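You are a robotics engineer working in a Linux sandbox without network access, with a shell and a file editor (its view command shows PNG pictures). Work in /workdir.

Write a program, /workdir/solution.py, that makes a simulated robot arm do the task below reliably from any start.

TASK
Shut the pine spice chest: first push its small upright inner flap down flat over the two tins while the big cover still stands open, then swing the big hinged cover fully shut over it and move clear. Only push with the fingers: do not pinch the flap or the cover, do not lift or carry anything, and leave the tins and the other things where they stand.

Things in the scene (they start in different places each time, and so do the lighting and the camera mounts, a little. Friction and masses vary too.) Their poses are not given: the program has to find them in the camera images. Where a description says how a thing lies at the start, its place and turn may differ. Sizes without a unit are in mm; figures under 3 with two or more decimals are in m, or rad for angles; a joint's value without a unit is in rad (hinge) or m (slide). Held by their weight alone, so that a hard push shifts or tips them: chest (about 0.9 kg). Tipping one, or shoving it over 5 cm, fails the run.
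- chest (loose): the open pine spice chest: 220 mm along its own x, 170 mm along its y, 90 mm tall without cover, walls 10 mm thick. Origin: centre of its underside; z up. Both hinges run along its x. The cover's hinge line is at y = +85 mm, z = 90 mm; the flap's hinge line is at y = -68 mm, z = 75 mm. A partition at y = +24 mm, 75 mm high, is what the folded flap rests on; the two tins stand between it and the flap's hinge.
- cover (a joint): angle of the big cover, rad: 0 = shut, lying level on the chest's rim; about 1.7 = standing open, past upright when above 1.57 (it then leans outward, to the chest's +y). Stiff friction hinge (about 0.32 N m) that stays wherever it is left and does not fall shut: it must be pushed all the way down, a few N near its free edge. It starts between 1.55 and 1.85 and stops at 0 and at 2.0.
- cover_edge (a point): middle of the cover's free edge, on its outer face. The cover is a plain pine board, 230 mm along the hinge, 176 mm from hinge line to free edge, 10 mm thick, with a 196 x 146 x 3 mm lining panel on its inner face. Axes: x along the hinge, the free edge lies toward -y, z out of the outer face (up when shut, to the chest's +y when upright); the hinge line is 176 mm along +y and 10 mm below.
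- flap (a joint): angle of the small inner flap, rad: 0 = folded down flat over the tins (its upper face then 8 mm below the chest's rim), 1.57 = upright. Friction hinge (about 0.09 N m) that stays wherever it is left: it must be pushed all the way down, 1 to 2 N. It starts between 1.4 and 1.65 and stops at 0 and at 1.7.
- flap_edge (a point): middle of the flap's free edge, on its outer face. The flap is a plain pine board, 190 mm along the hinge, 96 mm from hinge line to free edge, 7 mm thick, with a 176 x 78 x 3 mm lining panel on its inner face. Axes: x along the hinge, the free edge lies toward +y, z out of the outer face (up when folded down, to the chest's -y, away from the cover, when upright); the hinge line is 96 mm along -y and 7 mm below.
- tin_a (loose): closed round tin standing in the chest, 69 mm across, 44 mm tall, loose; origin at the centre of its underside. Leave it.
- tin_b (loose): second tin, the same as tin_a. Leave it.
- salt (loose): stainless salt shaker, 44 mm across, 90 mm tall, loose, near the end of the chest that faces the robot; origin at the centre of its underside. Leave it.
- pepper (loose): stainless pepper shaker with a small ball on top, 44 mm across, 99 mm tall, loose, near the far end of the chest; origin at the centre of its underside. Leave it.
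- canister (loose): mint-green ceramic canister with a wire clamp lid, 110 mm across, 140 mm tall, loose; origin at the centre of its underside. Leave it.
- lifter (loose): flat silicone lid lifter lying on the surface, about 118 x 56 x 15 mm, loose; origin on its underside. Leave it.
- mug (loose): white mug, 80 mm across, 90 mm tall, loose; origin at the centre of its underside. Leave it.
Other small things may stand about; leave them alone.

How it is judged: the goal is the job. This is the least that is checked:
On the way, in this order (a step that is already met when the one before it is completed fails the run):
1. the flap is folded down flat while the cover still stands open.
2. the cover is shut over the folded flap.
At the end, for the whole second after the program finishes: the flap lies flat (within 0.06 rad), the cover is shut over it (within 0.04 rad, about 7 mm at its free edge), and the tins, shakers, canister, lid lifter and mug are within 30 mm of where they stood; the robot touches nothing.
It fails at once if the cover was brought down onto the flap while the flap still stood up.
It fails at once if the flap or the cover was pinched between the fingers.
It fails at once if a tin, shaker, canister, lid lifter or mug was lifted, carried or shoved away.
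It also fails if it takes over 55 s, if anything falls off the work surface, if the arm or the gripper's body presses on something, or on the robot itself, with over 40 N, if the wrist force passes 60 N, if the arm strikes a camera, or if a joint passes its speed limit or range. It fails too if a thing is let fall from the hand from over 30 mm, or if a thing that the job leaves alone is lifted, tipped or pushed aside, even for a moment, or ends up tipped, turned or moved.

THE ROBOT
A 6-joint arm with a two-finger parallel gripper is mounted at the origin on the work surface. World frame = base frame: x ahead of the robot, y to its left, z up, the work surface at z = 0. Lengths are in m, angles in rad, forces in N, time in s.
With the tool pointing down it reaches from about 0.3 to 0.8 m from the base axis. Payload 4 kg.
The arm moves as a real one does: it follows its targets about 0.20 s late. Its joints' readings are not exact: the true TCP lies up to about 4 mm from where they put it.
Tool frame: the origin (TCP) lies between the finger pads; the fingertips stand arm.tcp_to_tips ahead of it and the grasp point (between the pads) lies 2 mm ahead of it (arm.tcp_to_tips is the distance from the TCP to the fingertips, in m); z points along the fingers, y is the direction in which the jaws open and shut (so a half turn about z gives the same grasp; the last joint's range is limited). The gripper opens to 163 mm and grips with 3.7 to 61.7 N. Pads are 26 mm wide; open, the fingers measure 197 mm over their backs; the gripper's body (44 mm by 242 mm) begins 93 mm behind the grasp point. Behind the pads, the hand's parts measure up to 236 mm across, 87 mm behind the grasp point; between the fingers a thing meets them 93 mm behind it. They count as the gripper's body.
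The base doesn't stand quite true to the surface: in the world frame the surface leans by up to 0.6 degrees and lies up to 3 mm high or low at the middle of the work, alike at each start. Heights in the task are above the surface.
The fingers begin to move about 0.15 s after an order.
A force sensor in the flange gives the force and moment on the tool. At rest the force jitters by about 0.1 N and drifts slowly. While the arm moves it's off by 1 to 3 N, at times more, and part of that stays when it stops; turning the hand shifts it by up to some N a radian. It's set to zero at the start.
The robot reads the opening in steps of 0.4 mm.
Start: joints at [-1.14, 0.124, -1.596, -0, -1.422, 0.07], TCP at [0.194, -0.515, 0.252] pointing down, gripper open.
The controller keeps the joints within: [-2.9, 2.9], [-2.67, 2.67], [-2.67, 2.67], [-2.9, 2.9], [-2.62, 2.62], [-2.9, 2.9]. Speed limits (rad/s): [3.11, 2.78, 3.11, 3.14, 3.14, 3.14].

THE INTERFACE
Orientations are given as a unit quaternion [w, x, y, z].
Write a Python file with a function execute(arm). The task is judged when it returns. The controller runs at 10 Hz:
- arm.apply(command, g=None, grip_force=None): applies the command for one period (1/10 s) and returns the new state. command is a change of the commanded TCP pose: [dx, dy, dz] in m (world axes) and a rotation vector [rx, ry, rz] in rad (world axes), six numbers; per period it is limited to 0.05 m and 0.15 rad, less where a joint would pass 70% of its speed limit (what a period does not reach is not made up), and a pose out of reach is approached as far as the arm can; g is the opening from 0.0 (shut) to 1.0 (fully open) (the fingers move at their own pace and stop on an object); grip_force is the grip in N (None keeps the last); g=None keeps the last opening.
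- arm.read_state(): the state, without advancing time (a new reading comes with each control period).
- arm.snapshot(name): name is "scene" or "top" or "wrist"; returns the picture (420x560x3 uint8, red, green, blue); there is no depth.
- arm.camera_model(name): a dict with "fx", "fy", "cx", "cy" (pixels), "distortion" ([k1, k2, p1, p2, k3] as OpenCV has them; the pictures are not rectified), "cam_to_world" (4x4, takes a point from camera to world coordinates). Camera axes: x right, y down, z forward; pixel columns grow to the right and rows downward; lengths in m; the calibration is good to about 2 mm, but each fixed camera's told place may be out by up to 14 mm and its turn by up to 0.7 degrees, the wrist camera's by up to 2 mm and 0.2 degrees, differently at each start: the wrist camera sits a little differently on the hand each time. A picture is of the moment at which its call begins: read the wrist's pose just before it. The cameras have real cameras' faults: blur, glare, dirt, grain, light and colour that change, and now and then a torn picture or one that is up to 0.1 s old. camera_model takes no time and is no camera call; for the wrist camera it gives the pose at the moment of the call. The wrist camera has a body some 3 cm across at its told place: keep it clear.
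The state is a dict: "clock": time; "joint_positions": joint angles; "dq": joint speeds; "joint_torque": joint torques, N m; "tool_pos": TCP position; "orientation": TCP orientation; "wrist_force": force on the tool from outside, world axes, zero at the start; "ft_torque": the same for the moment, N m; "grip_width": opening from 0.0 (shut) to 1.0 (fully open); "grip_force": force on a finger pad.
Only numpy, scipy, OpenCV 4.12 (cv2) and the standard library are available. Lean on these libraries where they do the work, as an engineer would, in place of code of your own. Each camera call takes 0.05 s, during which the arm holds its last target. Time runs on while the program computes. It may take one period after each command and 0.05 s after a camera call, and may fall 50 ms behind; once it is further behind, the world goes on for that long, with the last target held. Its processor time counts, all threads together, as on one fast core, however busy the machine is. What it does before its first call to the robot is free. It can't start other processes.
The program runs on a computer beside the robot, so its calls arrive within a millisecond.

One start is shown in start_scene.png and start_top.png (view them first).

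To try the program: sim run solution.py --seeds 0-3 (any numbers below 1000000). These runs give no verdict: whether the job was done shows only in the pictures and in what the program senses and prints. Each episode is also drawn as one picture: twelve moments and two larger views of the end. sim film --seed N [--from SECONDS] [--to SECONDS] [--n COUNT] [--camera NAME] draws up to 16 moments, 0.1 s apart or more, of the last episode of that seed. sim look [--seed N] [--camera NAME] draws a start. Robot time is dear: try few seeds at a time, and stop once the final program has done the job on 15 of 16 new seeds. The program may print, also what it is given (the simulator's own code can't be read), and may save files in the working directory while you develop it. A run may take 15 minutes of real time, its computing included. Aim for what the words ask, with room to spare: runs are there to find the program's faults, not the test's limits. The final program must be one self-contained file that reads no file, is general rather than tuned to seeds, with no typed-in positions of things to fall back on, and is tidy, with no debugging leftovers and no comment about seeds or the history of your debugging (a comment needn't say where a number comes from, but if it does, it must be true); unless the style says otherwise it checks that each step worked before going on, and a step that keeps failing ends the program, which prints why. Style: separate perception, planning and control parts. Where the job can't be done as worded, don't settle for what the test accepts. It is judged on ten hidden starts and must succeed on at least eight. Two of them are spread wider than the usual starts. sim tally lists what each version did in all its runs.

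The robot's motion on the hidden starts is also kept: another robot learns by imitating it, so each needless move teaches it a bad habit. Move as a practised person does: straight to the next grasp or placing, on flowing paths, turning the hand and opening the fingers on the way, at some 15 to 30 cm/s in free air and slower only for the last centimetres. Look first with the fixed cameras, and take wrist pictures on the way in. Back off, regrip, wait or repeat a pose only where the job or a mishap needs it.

View /workdir/start_scene.png

View /workdir/start_top.png

```bash
cd /workdir; ls -la; sim --help; nproc; python3 -c "import cv2,scipy,numpy;print(cv2.__version__,scipy.__version__,numpy.__version__)"; pip list 2>/dev/null
```

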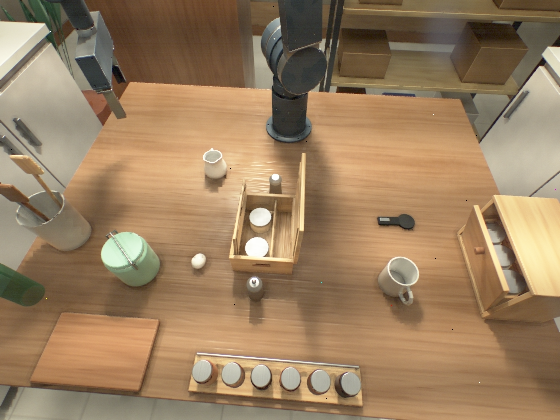

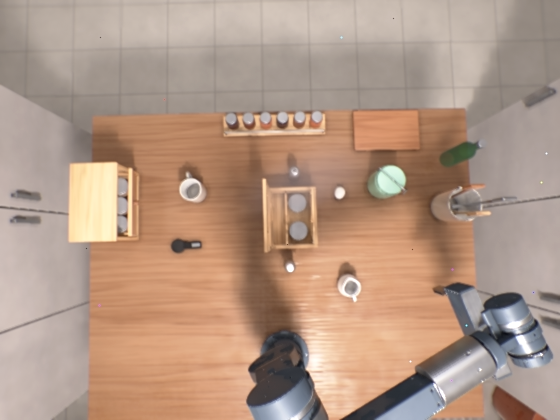

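```text
total 576
drwxr-xr-x  3 agent agent   4096 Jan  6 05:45 .
drwxr-xr-x 23 root  root    4096 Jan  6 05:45 ..
drwxr-xr-x  2 agent agent   4096 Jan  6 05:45 pics
-rw-r--r--  1 agent agent 340892 Jan  1  1970 start_scene.png
-rw-r--r--  1 agent agent 232826 Jan  1  1970 start_top.png
usage: sim [-h] {run,look,film,tally} ...

positional arguments:
  {run,look,film,tally}

options:
  -h, --help            show this help message and exit
4
4.12.0 1.16.1 2.3.5
```

```bash
cd /workdir; for c in run look film tally; do sim $c --help; done; ls pics; sim look --seed 1; sim look --seed 2 --camera wrist; ls pics
```

```text
usage: sim run [-h] [--seeds SEEDS] [--film] program

positional arguments:
  program

options:
  -h, --help     show this help message and exit
  --seeds SEEDS
  --film
usage: sim look [-h] [--seed SEED] [--camera CAMERA]

options:
  -h, --help       show this help message and exit
  --seed SEED
  --camera CAMERA
usage: sim film [-h] [--seed SEED] [--from START] [--to STOP] [--n N]
                [--camera CAMERA]

options:
  -h, --help       show this help message and exit
  --seed SEED
  --from START
  --to STOP
  --n N
  --camera CAMERA
usage: sim tally [-h] [program]

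positional arguments:
  program

options:
  -h, --help  show this help message and exit
picture: /workdir/pics/look_1.png
picture: /workdir/pics/look_2.png
look_1.png
look_2.png
```

View /workdir/pics/look_1.png

View /workdir/pics/look_2.png

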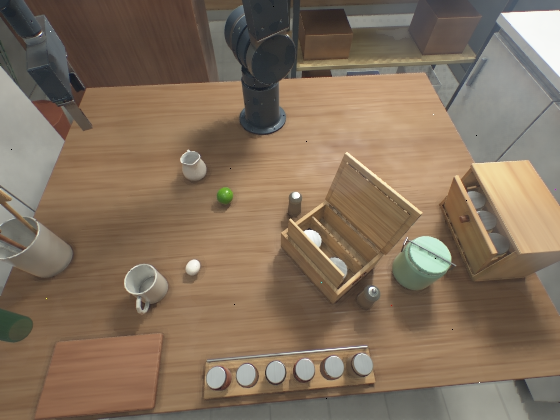

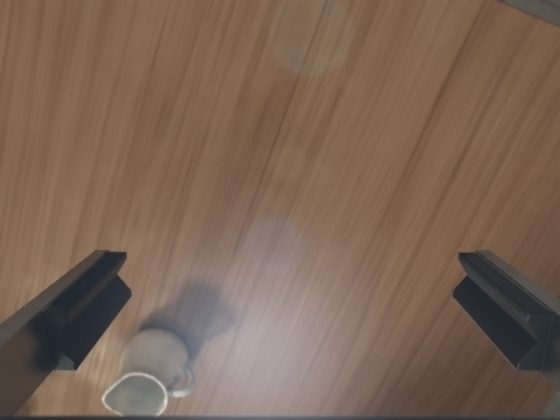

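```bash
cd /workdir; mkdir -p dev data; cat > dev/cap.py <<'E'
import numpy as np, pickle, os, time
def execute(arm):
    d={'state':arm.read_state(),'tips':arm.tcp_to_tips}
    for n in ('scene','top','wrist'):
        d[n]=(arm.camera_model(n),[arm.snapshot(n) for _ in range(2)])
    k=0
    while os.path.exists(f'/workdir/data/s{k}.pkl'): k+=1
    k=int(abs(d['top'][0]['cam_to_world'][0][3])*1e7)
    pickle.dump(d,open(f'/workdir/data/c{k}.pkl','wb'))
    print('file',k)
    if False: return
    print(d['state'],d['tips'],[a for a in dir(arm) if a[0]!='_'])
    for n in ('scene','top','wrist'): print(n,d[n][0])
E
time sim run dev/cap.py --seeds 0-1; ls data pics
```

```text
seed 0: ran (1.6 s)
  peaks (forces smoothed over 0.04 s; joint_speed as a share of its limit): {'wrist_N': 0.04, 'joint_speed': 0.0}
  printed:
    file 4435461
    {'clock': 0.0, 'joint_positions': array([-1.13971159e+00,  1.24338553e-01, -1.59599855e+00,  5.00533665e-05,
           -1.42179707e+00,  7.02786695e-02]), 'dq': array([ 1.60849741e-03, -8.57949755e-04, -2.42937570e-03, -1.08409457e-03,
           -2.55012036e-03,  6.03388428e-05]), 'joint_torque': array([ 1.87084593e-01, -3.73979192e+01,  3.02097408e+01, -8.25032937e-01,
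           -3.11651721e-02,  1.68980297e-03]), 'tool_pos': array([ 0.19415092, -0.51451242,  0.25219945]), 'orientation': array([-1.59273228e-04,  8.22502721e-01, -5.68761109e-01, -2.20355253e-04]), 'wrist_force': array([0., 0., 0.]), 'ft_torque': array([-5.03763123e-05, -7.08810808e-04,  4.28767029e-04]), 'grip_force': 0.0, 'grip_width': 0.9993570903747245} 0.014 ['MotionError', 'apply', 'camera_model', 'read_state', 'snapshot', 'tcp_to_tips']
    scene {'fx': 294.62222222222226, 'fy': 294.62222222222226, 'cx': 279.5, 'cy': 209.5, 'distortion': array([ 0.003 , -0.0001,  0.    ,  0.    ,  0.    ]), 'cam_to_world': array([[ 3.96900515e-03,  8.61640375e-01, -5.07503803e-01,
             9.28989003e-01],
           [ 9.99978693e-01, -7.89570237e-04,  6.47994155e-03,
             1.16196472e-02],
           [ 5.18266938e-03, -5.07518709e-01, -8.61625150e-01,
             8.46281399e-01],
           [ 0.00000000e+00,  0.00000000e+00,  0.00000000e+00,
             1.00000000e+00]])}
    top {'fx': 341.34625, 'fy': 340.92625, 'cx': 278.51125, 'cy': 211.2325, 'distortion': array([-5.351e-02,  6.217e-02,  3.000e-05,  8.800e-04, -2.040e-02]), 'cam_to_world': array([[-0.01301575, -0.99570859,  0.09162417,  0.44354615],
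           [-0.99989407,  0.01236375, -0.00768006,  0.01173719],
           [ 0.00651428, -0.09171442, -0.99576404,  1.30529703],
           [ 0.        ,  0.        ,  0.        ,  1.        ]])}
    wrist {'fx': 383.4366666666667, 'fy': 384.545, 'cx': 279.5, 'cy': 209.5, 'distortion': array([-0.063,  0.06 ,  0.   ,  0.   ,  0.   ]), 'cam_to_world': array([[-0.93529804, -0.33990918, -0.09838354,  0.23009022],
           [-0.35385875,  0.89743433,  0.26343047, -0.589347  ],
           [-0.00124967,  0.28119988, -0.95964841,  0.41220353],
           [ 0.        ,  0.        ,  0.        ,  1.        ]])}
seed 1: ran (1.6 s)
  peaks (forces smoothed over 0.04 s; joint_speed as a share of its limit): {'wrist_N': 0.04, 'joint_speed': 0.0}
  printed:
    file 4162023
    {'clock': 0.0, 'joint_positions': array([-1.13970151e+00,  1.24347784e-01, -1.59601260e+00,  4.00277736e-05,
           -1.42179422e+00,  7.03053105e-02]), 'dq': array([-4.17699418e-04,  5.70377696e-04, -1.99722284e-03,  1.34189448e-05,
            3.08815294e-03,  2.61693393e-03]), 'joint_torque': array([ 1.88021893e-01, -3.74035870e+01,  3.02118800e+01, -8.24391047e-01,
           -2.63889017e-02,  3.98593077e-03]), 'tool_pos': array([ 0.19415102, -0.5145072 ,  0.25218784]), 'orientation': array([-1.60209773e-04,  8.22498431e-01, -5.68767309e-01, -2.31674127e-04]), 'wrist_force': array([0., 0., 0.]), 'ft_torque': array([0.00821552, 0.0054767 , 0.0030957 ]), 'grip_force': 0.0, 'grip_width': 0.9993570903747245} 0.014 ['MotionError', 'apply', 'camera_model', 'read_state', 'snapshot', 'tcp_to_tips']
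    scene {'fx': 294.62222222222226, 'fy': 294.62222222222226, 'cx': 279.5, 'cy': 209.5, 'distortion': array([ 0.003 , -0.0001,  0.    ,  0.    ,  0.    ]), 'cam_to_world': array([[ 0.07755956,  0.84860809, -0.52330567,  0.93506706],
           [ 0.996978  , -0.06369855,  0.04446745, -0.00769051],
           [ 0.00440163, -0.52517312, -0.85098403,  0.8003188 ],
           [ 0.        ,  0.        ,  0.        ,  1.        ]])}
    top {'fx': 341.34625, 'fy': 340.92625, 'cx': 278.51125, 'cy': 211.2325, 'distortion': array([-5.351e-02,  6.217e-02,  3.000e-05,  8.800e-04, -2.040e-02]), 'cam_to_world': array([[-1.98344285e-02, -9.94603501e-01,  1.01835509e-01,
             4.16202353e-01],
           [-9.99798798e-01,  2.00361022e-02,  9.57816032e-04,
             2.54042530e-02],
           [-2.99303385e-03, -1.01796022e-01, -9.94800790e-01,
             1.32004028e+00],
           [ 0.00000000e+00,  0.00000000e+00,  0.00000000e+00,
             1.00000000e+00]])}
    wrist {'fx': 383.4366666666667, 'fy': 384.545, 'cx': 279.5, 'cy': 209.5, 'distortion': array([-0.063,  0.06 ,  0.   ,  0.   ,  0.   ]), 'cam_to_world': array([[-0.93529804, -0.33990918, -0.09838354,  0.23008983],
           [-0.35385875,  0.89743433,  0.26343047, -0.58934721],
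           [-0.00124967,  0.28119988, -0.95964841,  0.41220654],
           [ 0.        ,  0.        ,  0.        ,  1.        ]])}
2 run
data:
c4162023.pkl
c4435461.pkl

pics:
look_1.png
look_2.png

real	0m6.227s
user	0m0.043s
sys	0m0.004s
```

```bash
cd /workdir; sed -i 's/if False: return/return/' dev/cap.py; sim run dev/cap.py --seeds 2-23 > dev/cap.log; python3 - <<'E'
import re,os
t=open('dev/cap.log').read()
m=dict(re.findall(r'seed (\d+):.*?file (\d+)',t,re.S)); m['0']='4435461';m['1']='4162023'
for s,k in m.items(): os.rename(f'data/c{k}.pkl',f'data/s{s}.pkl')
import pickle,cv2,numpy as np
for n in ('top','scene'):
  for p in range(2):
    ims=[]
    for s in range(12*p,12*p+12):
        d=pickle.load(open(f'data/s{s}.pkl','rb'))
        im=d[n][1][0][...,::-1]
        im=im[90:330,120:440] if n=='top' else im[100:370,100:460]
        im=cv2.resize(im,(480,360),interpolation=cv2.INTER_CUBIC)
        cv2.putText(im,str(s),(5,20),0,.7,(0,255,255),2); ims.append(im)
    cv2.imwrite(f'pics/m_{n}{p}.png',np.vstack([np.hstack(ims[i:i+4]) for i in range(0,12,4)]))
E
```

View /workdir/pics/m_top0.png

View /workdir/pics/m_scene0.png

View /workdir/pics/m_scene1.png

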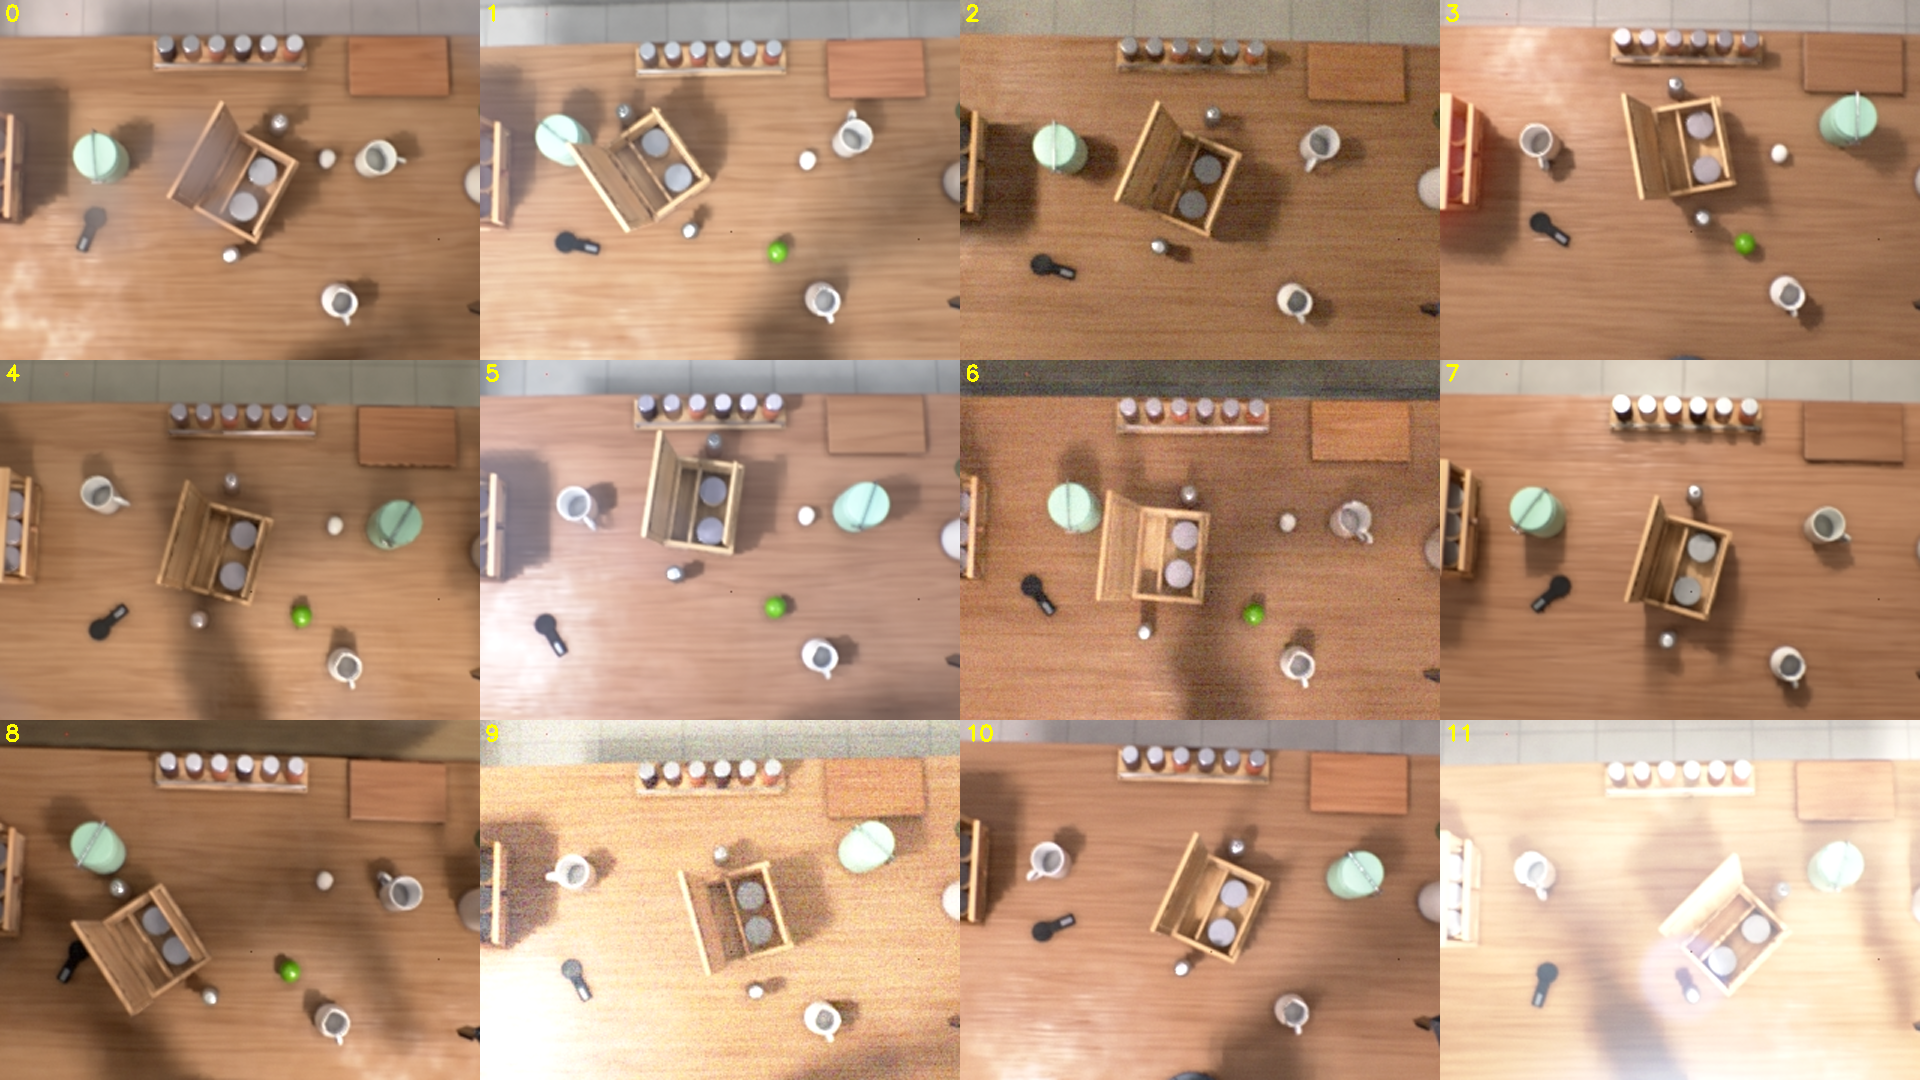

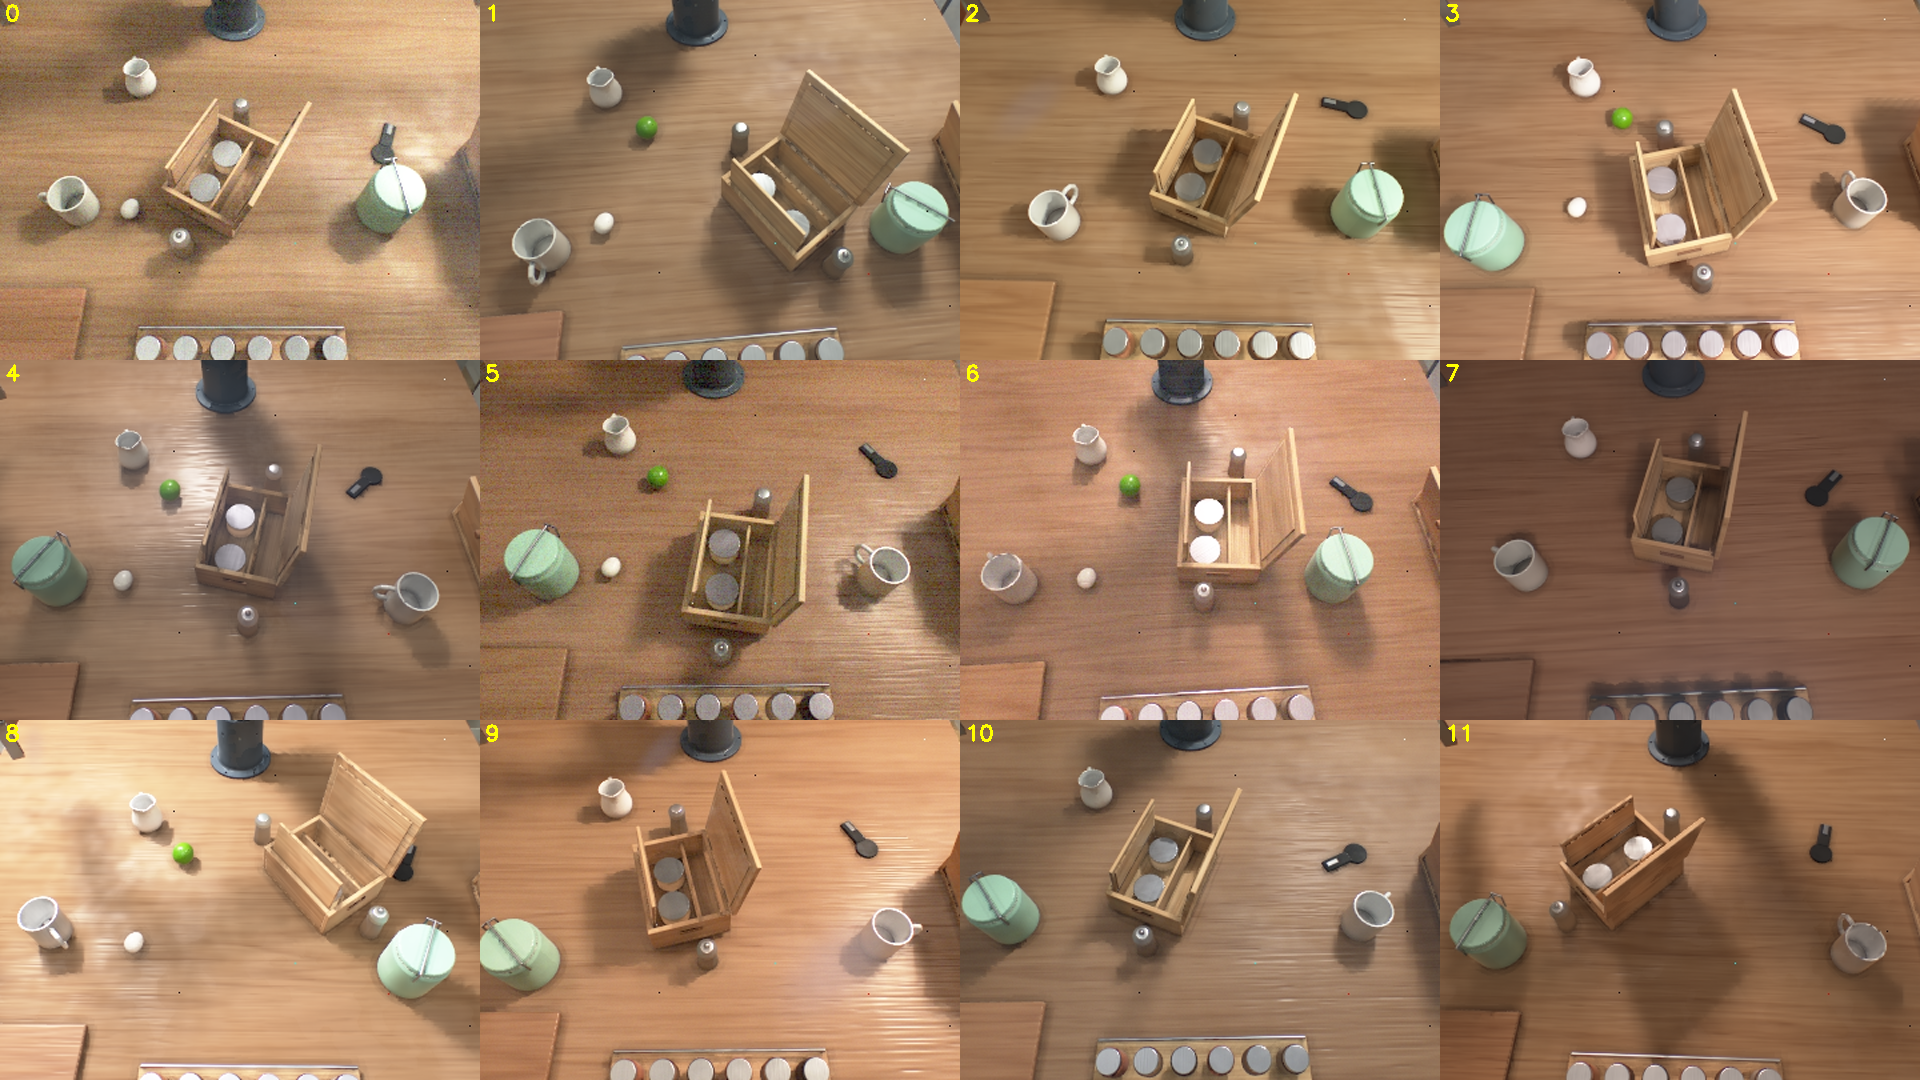

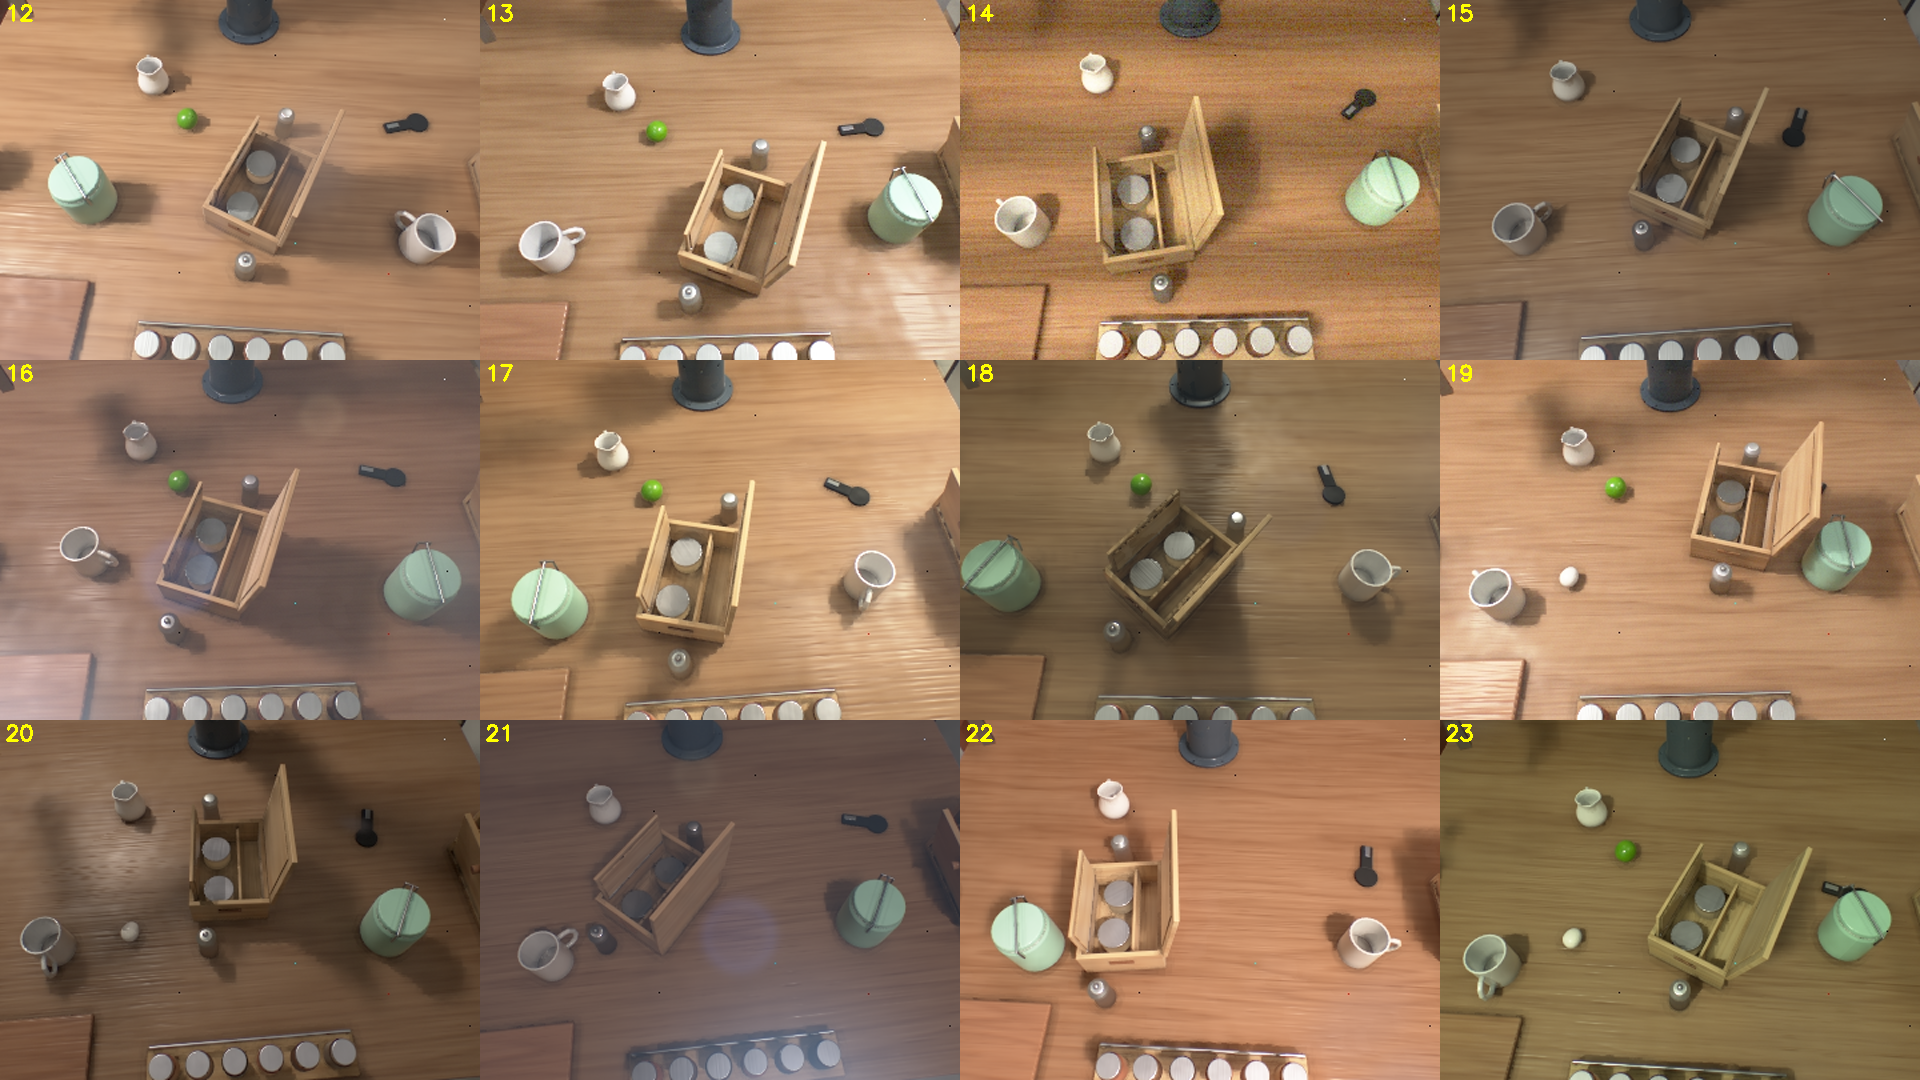

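```bash
cd /workdir; python3 - <<'E'
import pickle,cv2,numpy as np
o=[]
for s,(x,y) in ((1,(260,140)),(3,(220,150)),(13,(230,180))):
    d=pickle.load(open(f'data/s{s}.pkl','rb'))
    im=d['scene'][1][0][y:y+170,x:x+170,::-1]
    o.append(cv2.resize(im,None,fx=3.7,fy=3.7,interpolation=cv2.INTER_CUBIC))
cv2.imwrite('pics/z.png',np.hstack(o))
E
```

View /workdir/pics/z.png

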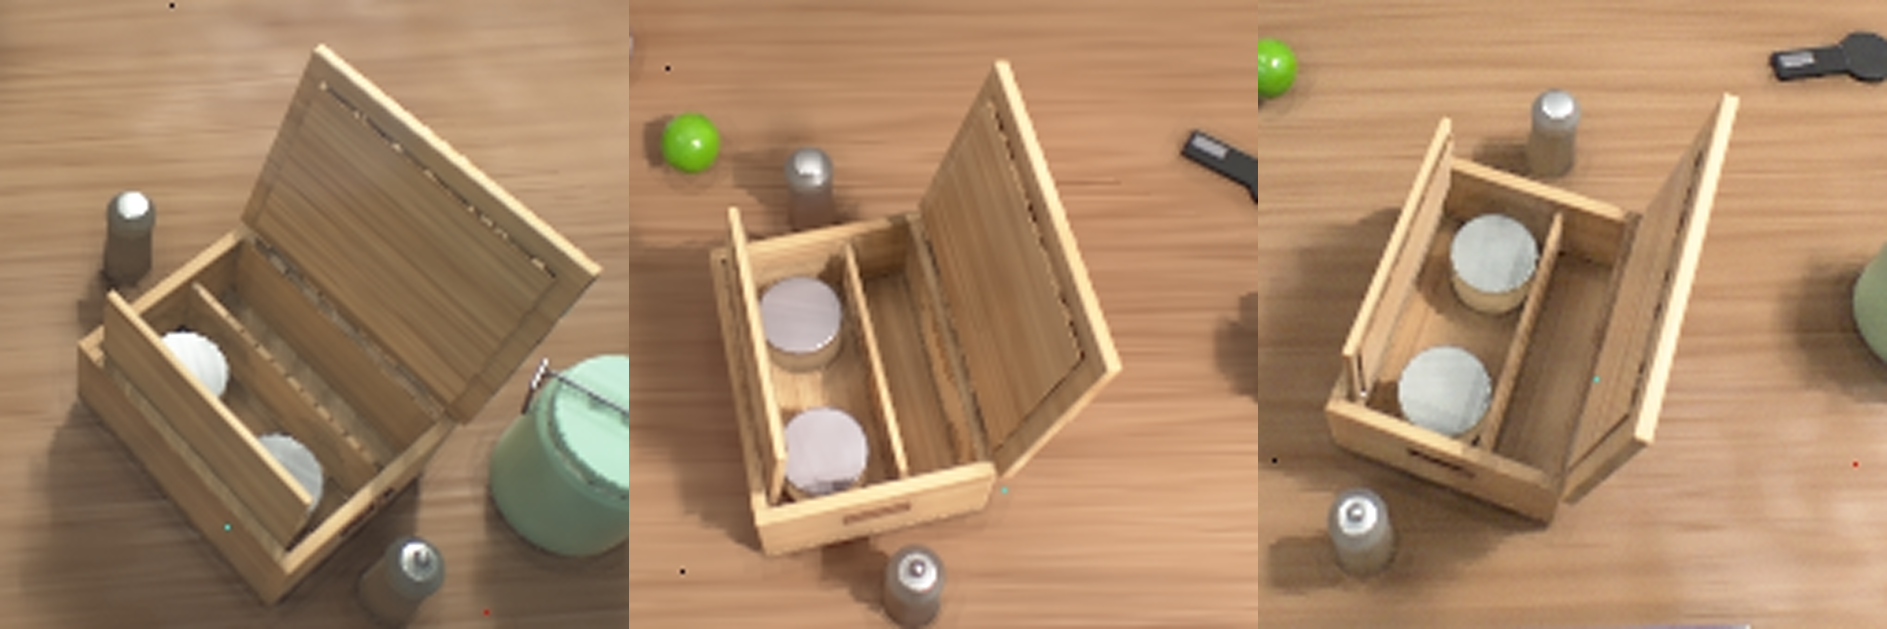

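```bash
cd /workdir; cat > dev/perc.py <<'E'
from dataclasses import dataclass, replace
from itertools import product

import cv2
import numpy as np
from scipy.interpolate import CubicSpline
from scipy.spatial.transform import Rotation

cv2.setNumThreads(1)

# ---------------------------------------------------------------------------
# The chest, from its description (m, rad)
# ---------------------------------------------------------------------------

HALF_X, HALF_Y, RIM, WALL = 0.110, 0.085, 0.090, 0.010
PARTITION_Y, PARTITION_Z = 0.024, 0.075


@dataclass(frozen=True)
class Lid:
    """A board hinged along the chest's x; `side` is the sign of y towards its free edge when shut."""
    name: str
    hinge_y: float
    hinge_z: float
    side: int
    half_width: float
    length: float
    thickness: float
    start_range: tuple

    def axes(self, angle):
        """Unit vectors in the chest's frame: hinge to free edge, and out of the outer face."""
        c, s = np.cos(angle), np.sin(angle)
        return np.array([0, self.side * c, s]), np.array([0, -self.side * s, c])

    def frame(self, angle):
        """Board (x, along, out) to chest coordinates, as a matrix and an origin."""
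        return np.column_stack([[1, 0, 0], *self.axes(angle)]), np.array([0, self.hinge_y, self.hinge_z])

    def point(self, angle, along, out):
        axes, origin = self.frame(angle)
        return origin + axes @ [0, along, out]


COVER = Lid("cover", 0.085, 0.090, -1, 0.115, 0.176, 0.010, (1.55, 1.85))
FLAP = Lid("flap", -0.068, 0.075, 1, 0.095, 0.096, 0.007, (1.40, 1.65))

# A chest state is the vector [x, y, z, yaw, cover angle, flap angle].
X, Y, Z, YAW, COVER_ANGLE, FLAP_ANGLE = range(6)


def yaw_matrix(yaw):
    c, s = np.cos(yaw), np.sin(yaw)
    return np.array([[c, -s, 0], [s, c, 0], [0, 0, 1]])


def part_frames(chest):
    """World frames (matrices, origins) of the body, the cover and the flap."""
    turn = yaw_matrix(chest[YAW])
    local = [(np.eye(3), np.zeros(3)), COVER.frame(chest[COVER_ANGLE]), FLAP.frame(chest[FLAP_ANGLE])]
    return np.array([turn @ m for m, _ in local]), np.array([chest[:3] + turn @ o for _, o in local])


# ---------------------------------------------------------------------------
# Perception
# ---------------------------------------------------------------------------

class View:
    """One picture, undistorted and in log colour, with its pinhole camera."""

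    def __init__(self, picture, model):
        self.K = np.array([[model["fx"], 0, model["cx"]], [0, model["fy"], model["cy"]], [0, 0, 1]])
        pose = np.asarray(model["cam_to_world"])
        self.eye = pose[:3, 3]
        self.P = self.K @ np.linalg.inv(pose)[:3]
        picture = cv2.undistort(picture, self.K, np.asarray(model["distortion"], float))
        self.colour = cv2.log(cv2.GaussianBlur(picture.astype(np.float32), (0, 0), 0.7) + 20)
        self.grey = self.colour.mean(axis=2)

    def project(self, points):
        h = points @ self.P[:, :3].T + self.P[:, 3]
        return h[..., :2] / np.maximum(h[..., 2:], 1e-3)


class EdgeModel:
    """The chest's edges, cut into short pieces, and the boards that can hide them."""

    PIECE = 0.028

    def __init__(self):
        inner_x, inner_y = HALF_X - WALL, HALF_Y - WALL
        self.solids, pieces = [], []

        def box_edges(part, low, high, keep=lambda axis, corner: True, hollow=False):
            for axis in range(3):
                others = [a for a in range(3) if a != axis]
                for signs in product((-1, 1), repeat=2):
                    start, normals = np.array(low, float), np.zeros((2, 3))
                    for k, (a, sign) in enumerate(zip(others, signs)):
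                        start[a] = high[a] if sign > 0 else low[a]
                        normals[k, a] = -sign if hollow and a != 2 else sign
                    length = high[axis] - low[axis]
                    if length > self.PIECE and keep(axis, start):
                        count = round(length / self.PIECE)
                        step = np.eye(3)[axis] * length / count
                        pieces.extend((part, start + (i + 0.5) * step, step / 2, normals) for i in range(count))

        def on_top(height):
            return lambda axis, corner: axis != 2 and corner[2] == height

        box_edges(0, (-HALF_X, -HALF_Y, 0), (HALF_X, HALF_Y, RIM))
        box_edges(0, (-inner_x, -inner_y, 0), (inner_x, inner_y, RIM), on_top(RIM), hollow=True)
        partition = (-inner_x, PARTITION_Y - 0.003, 0), (inner_x, PARTITION_Y + 0.003, PARTITION_Z)
        box_edges(0, *partition, on_top(PARTITION_Z))
        self.solids += [(0, *partition),
                        (0, (-HALF_X, -HALF_Y, 0), (-inner_x, HALF_Y, RIM)),
                        (0, (inner_x, -HALF_Y, 0), (HALF_X, HALF_Y, RIM)),
                        (0, (-HALF_X, -HALF_Y, 0), (HALF_X, -inner_y, RIM)),
                        (0, (-HALF_X, inner_y, 0), (HALF_X, HALF_Y, RIM)),
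                        (0, (-HALF_X, -HALF_Y, 0), (HALF_X, HALF_Y, WALL))]
        for part, lid in ((1, COVER), (2, FLAP)):
            board = (-lid.half_width, 0, 0), (lid.half_width, lid.length, lid.thickness)
            box_edges(part, *board)
            self.solids.append((part, *board))
        self.part, self.middle, self.half, self.normals = (np.array(c) for c in zip(*pieces))

    def place(self, chest):
        """World middles, half-length vectors and adjoining face normals of all pieces."""
        axes, origins = part_frames(chest)
        axes = axes[self.part]
        return (np.einsum("nij,nj->ni", axes, self.middle) + origins[self.part],
                np.einsum("nij,nj->ni", axes, self.half), np.einsum("nij,nkj->nki", axes, self.normals))

    def visible(self, chest, eye, points):
        """Which points have a line of sight to the eye that passes through no board."""
        axes, origins = part_frames(chest)
        seen = np.ones(len(points), bool)
        for part, low, high in self.solids:
            start = (points - origins[part]) @ axes[part]
            ray = (eye - points) @ axes[part] + 1e-9
            t0, t1 = (np.add(low, 2e-4) - start) / ray, (np.subtract(high, 2e-4) - start) / ray
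            enter, leave = np.minimum(t0, t1).max(axis=1), np.maximum(t0, t1).min(axis=1)
            seen &= ~((enter < leave) & (leave > 0))
        return seen


MODEL = EdgeModel()


class EdgeEvidence:
    """How well a view's edges back chest states near a given one.

    The contrast across each visible piece is measured once, for a range of
    sideways shifts in the picture; a nearby state is then scored by look-up.
    """

    STEP = 0.5          # px between the shifts
    CONTRAST = 0.04     # log-brightness step per px that counts as half an edge

    def __init__(self, view, chest, reach, hidden=None):
        middle, half, normals = MODEL.place(chest)
        centre = view.project(middle)
        along = (view.project(middle + half) - view.project(middle - half)) / 2
        size = np.linalg.norm(along, axis=1)
        height, width = view.grey.shape
        use = (MODEL.visible(chest, view.eye, middle) & (size > 1.5)
               & np.all((centre > 8) & (centre < [width - 8, height - 8]), axis=1))
        if hidden is not None:
            use &= ~hidden(centre)
        self.count = int(use.sum())
        self.part = MODEL.part[use]
        if not self.count:
            return
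        middle, normals, centre, along = middle[use], normals[use], centre[use], along[use]
        across = along[:, ::-1] * [-1, 1] / size[use, None]

        # Sideways shift of each piece, in px, per unit of each state variable.
        self.jacobian = np.column_stack([
            np.sum((view.project(MODEL.place(chest + 1e-4 * unit)[0][use]) - centre) * across, axis=1) / 1e-4
            for unit in np.eye(6)]).astype(np.float32)

        self.zero = int(reach / self.STEP)
        shifts = np.arange(-self.zero - 2, self.zero + 3) * self.STEP
        grid = (centre[:, None, None] + np.linspace(-0.85, 0.85, 7)[:, None, None] * along[:, None, None]
                + shifts[:, None] * across[:, None, None]).astype(np.float32)
        samples = cv2.remap(view.colour, grid.reshape(-1, len(shifts), 2), None, cv2.INTER_LINEAR,
                            borderMode=cv2.BORDER_REPLICATE)
        profile = samples.reshape(self.count, 7, len(shifts), 3).mean(axis=1)
        slope = (profile[:, 4:] - profile[:, :-4]) / (4 * self.STEP)
        strength = np.sqrt(np.mean(slope ** 2, axis=2))

        # A face that looks upward is lit best, so it should be the brighter side of its edges.
        top = np.argmax(normals[:, :, 2], axis=1)
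        rows = np.arange(self.count)
        lit = (normals[rows, top, 2] > 0.85)
        inward = view.project(middle - 0.002 * normals[rows, 1 - top]) - centre
        polarity = np.sign(np.sum(inward * across, axis=1)) * lit
        strength[polarity[:, None] * slope.mean(axis=2) < 0] *= 0.35
        response = strength / (strength + self.CONTRAST)
        self.response = (response * np.where(lit, 1.0, 0.6)[:, None]).astype(np.float32)
        self.blurred = self.response

    def blur(self, pixels):
        sigma = pixels / self.STEP
        self.blurred = cv2.GaussianBlur(self.response, (2 * int(2.5 * sigma) + 1, 1), sigma)

    def support(self, changes):
        """Response of each piece (columns) under each change of state (rows)."""
        column = changes.astype(np.float32) @ self.jacobian.T / self.STEP + self.zero
        row = np.broadcast_to(np.arange(self.count, dtype=np.float32), column.shape)
        return cv2.remap(self.blurred, column, np.ascontiguousarray(row), cv2.INTER_LINEAR,
                         borderMode=cv2.BORDER_CONSTANT, borderValue=float(self.response.mean()))

    def quality(self, change):
        """Mean response on the edges over the mean response around them."""
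        return float(self.support(change[None]).mean() / self.response.mean())


def maximise(score, spread, rng, rounds=8, samples=400):
    """Cross-entropy search for the change, starting from none, that scores best."""
    mean, root = np.zeros(len(spread)), np.diag(spread)
    for _ in range(rounds):
        trial = mean + rng.standard_normal((samples, len(spread))) @ root.T
        trial[0] = mean
        elite = trial[np.argsort(score(trial))[-samples // 12:]]
        root = np.linalg.cholesky(0.75 * np.cov(elite.T) + 0.25 * root @ root.T + 1e-14 * np.eye(len(spread)))
        mean = elite.mean(axis=0)
    return mean


def strip_search(views, count):
    """Rough chest states, best first, from the bright top strips of its upright boards.

    Each strip lies at a known height, so in a picture warped onto that height
    and turned to the chest's yaw it is a level or upright ridge at a known offset.
    """
    cell, cells, centre = 0.004, 200, np.array([0.55, 0.0])     # the window covers the arm's reach ahead

    def ridges(view, yaw, height, length, lengthwise):
        to_world = np.zeros((4, 3))
        to_world[:2, :2] = yaw_matrix(yaw)[:2, :2] * cell
        to_world[:, 2] = *(centre - to_world[:2, :2] @ [cells / 2, cells / 2]), height, 1
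        plane = cv2.warpPerspective(view.grey, view.P @ to_world, (cells, cells),
                                    flags=cv2.INTER_LINEAR | cv2.WARP_INVERSE_MAP, borderMode=cv2.BORDER_REPLICATE)
        plane = plane if lengthwise else plane.T
        plane = cv2.blur(plane, (7, 1))
        above, below = plane - np.roll(plane, 2, 0), plane - np.roll(plane, -2, 0)
        ridge = np.maximum(np.minimum(above, below) + 0.25 * np.maximum(above, below), 0)
        ridge = cv2.blur(ridge / (ridge + 0.08), (int(length / cell) | 1, 1))
        return ridge if lengthwise else ridge.T

    def at(image, dx, dy, slack_y=0.0):
        image = cv2.dilate(image, np.ones((2 * round(slack_y / cell) + 1, 1), np.uint8))
        return np.roll(image, (-round(dy / cell), -round(dx / cell)), (0, 1))

    def lid_strip(view, yaw, lid):
        ends = np.array([lid.point(a, lid.length, lid.thickness / 2) for a in lid.start_range])
        return at(ridges(view, yaw, ends[:, 2].mean(), 2 * lid.half_width, True),
                  0, ends[:, 1].mean(), np.ptp(ends[:, 1]) / 2 + cell)

    found, margin = [], round(HALF_X / cell)
    for yaw in np.radians(np.arange(-88, 89, 4)):
        total = 0
        for view in views:
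            ends = cv2.dilate(ridges(view, yaw, RIM, 2 * HALF_Y, False), np.ones((1, 2), np.uint8))
            score = (1.3 * lid_strip(view, yaw, COVER) + lid_strip(view, yaw, FLAP)
                     + at(ends, HALF_X - WALL / 2, 0) + at(ends, WALL / 2 - HALF_X, 0)
                     + 0.7 * at(ridges(view, yaw, PARTITION_Z, 2 * HALF_X, True), 0, PARTITION_Y, cell))
            total = total + score / 2 + cv2.dilate(score, np.ones((9, 9), np.uint8))   # the cameras disagree a little
        _, best, _, spot = cv2.minMaxLoc(total[margin:-margin, margin:-margin])
        place = centre + yaw_matrix(yaw)[:2, :2] @ (np.add(spot, margin) - cells / 2) * cell
        found.append((best, np.array([*place, 0, yaw, np.mean(COVER.start_range), np.mean(FLAP.start_range)])))
    chosen = []
    for best, chest in sorted(found, key=lambda f: -f[0]):
        if all(np.linalg.norm(chest[:2] - c[:2]) > 0.03 or abs(chest[YAW] - c[YAW]) > 0.15 for c in chosen):
            chosen.append(chest)
    return chosen[:count]
E
cat > dev/t1.py <<'E'
import sys,pickle,time; sys.path.insert(0,'dev')
from perc import *
def draw(view,chest,im,f=3,col=(0,255,0)):
    m,h,_=MODEL.place(chest); v=MODEL.visible(chest,view.eye,m)
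    a=view.project(m-h*.5);b=view.project(m+h*.5)
    for p,q in zip(a[v],b[v]): cv2.line(im,tuple(((p+.5)*f-.5).clip(-1e4,1e4).astype(int)),tuple(((q+.5)*f-.5).clip(-1e4,1e4).astype(int)),col,1,cv2.LINE_AA)
def tile(view,chest,size=320,f=3,half=None):
    im=(np.exp(view.colour)-20).clip(0,255).astype(np.uint8)[...,::-1]
    im=cv2.resize(im,None,fx=f,fy=f,interpolation=cv2.INTER_CUBIC)
    draw(view,chest,im,f)
    c=view.project(chest[:3]+yaw_matrix(chest[3])@[0,.02,.12])*f
    half=half or int(f*view.K[0,0]*.2/np.linalg.norm(view.eye-chest[:3]-[0,0,.15]))
    return cv2.resize(cv2.getRectSubPix(im,(2*half,2*half),tuple(c)),(size,size),interpolation=cv2.INTER_AREA)
def load(s):
    d=pickle.load(open(f'data/s{s}.pkl','rb'))
    return [View(d[n][1][0],d[n][0]) for n in ('top','scene')]
if __name__=='__main__':
    T=[]
    for s in range(24):
        vs=load(s); t=time.process_time(); c=strip_search(vs,3); print(s,round(time.process_time()-t,2),[np.round(k[[0,1,3]],3).tolist() for k in c])
        T.append(tile(vs[1],c[0]))
    cv2.imwrite('pics/z.png',np.vstack([np.hstack(T[i:i+6]) for i in range(0,24,6)]))
E
python3 dev/t1.py
```

View /workdir/pics/z.png

```text
0 0.44 [[0.534, -0.014, -0.489], [0.567, -0.042, 1.047], [0.823, -0.026, -1.536]]
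1 0.48 [[0.602, 0.166, 0.628], [0.547, 0.191, -0.977], [0.497, 0.384, -0.698]]
2 0.49 [[0.553, 0.02, -0.349], [0.601, 0.031, 1.187], [0.828, -0.27, -1.536]]
3 0.44 [[0.625, -0.005, 0.209], [0.587, 0.019, -1.396], [0.82, -0.059, -1.536]]
4 0.47 [[0.521, 0.046, -0.279], [0.569, 0.078, 1.326], [0.831, -0.026, -1.536]]
5 0.48 [[0.635, 0.032, -0.14], [0.639, 0.07, 1.396], [0.499, 0.387, -0.698]]
6 0.48 [[0.527, 0.066, -0.07], [0.53, 0.105, 1.536], [0.84, -0.166, -1.536]]
7 0.52 [[0.49, 0.009, -0.279], [0.824, 0.058, -1.536], [0.529, 0.014, 1.326]]
8 0.52 [[0.455, 0.178, 0.628], [0.438, 0.195, -0.977], [0.216, -0.214, 1.326]]
9 0.52 [[0.526, -0.061, 0.279], [0.525, -0.031, -1.326], [0.553, -0.02, -1.396]]
10 0.51 [[0.515, -0.05, -0.419], [0.554, -0.045, 1.187], [0.551, 0.388, -0.838]]
11 0.5 [[0.464, -0.117, -0.768], [0.831, -0.03, -1.536], [0.264, -0.278, 1.536]]
12 0.5 [[0.572, 0.06, -0.419], [0.615, 0.064, 1.187], [0.814, 0.125, -1.536]]
13 0.53 [[0.65, 0.053, -0.349], [0.693, 0.076, 1.187], [0.832, 0.07, -1.536]]
14 0.53 [[0.639, -0.088, 0.14], [0.816, -0.047, -1.536], [0.605, -0.08, -1.396]]
15 0.52 [[0.544, 0.048, -0.489], [0.583, 0.05, 1.117], [0.824, -0.054, -1.536]]
16 0.52 [[0.601, -0.036, -0.349], [0.635, -0.023, 1.257], [0.84, -0.274, -1.536]]
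17 0.52 [[0.617, -0.031, -0.209], [0.631, -0.024, 1.326], [0.608, 0.386, -0.977]]
18 0.52 [[0.616, -0.04, -0.698], [0.618, -0.062, 0.838], [0.796, 0.297, -1.536]]
19 0.52 [[0.486, 0.156, -0.279], [0.534, 0.169, 1.326], [0.82, -0.047, -1.536]]
20 0.51 [[0.49, -0.004, -0.07], [0.531, 0.017, 1.536], [0.157, -0.082, 0.977]]
21 0.52 [[0.533, -0.095, -0.698], [0.583, -0.095, 0.838], [0.84, -0.17, -1.536]]
22 0.52 [[0.589, -0.158, 0.07], [0.566, -0.155, -1.466], [0.63, 0.374, -1.047]]
23 0.5 [[0.565, 0.063, -0.419], [0.822, 0.001, -1.536], [0.612, 0.063, 1.117]]
```

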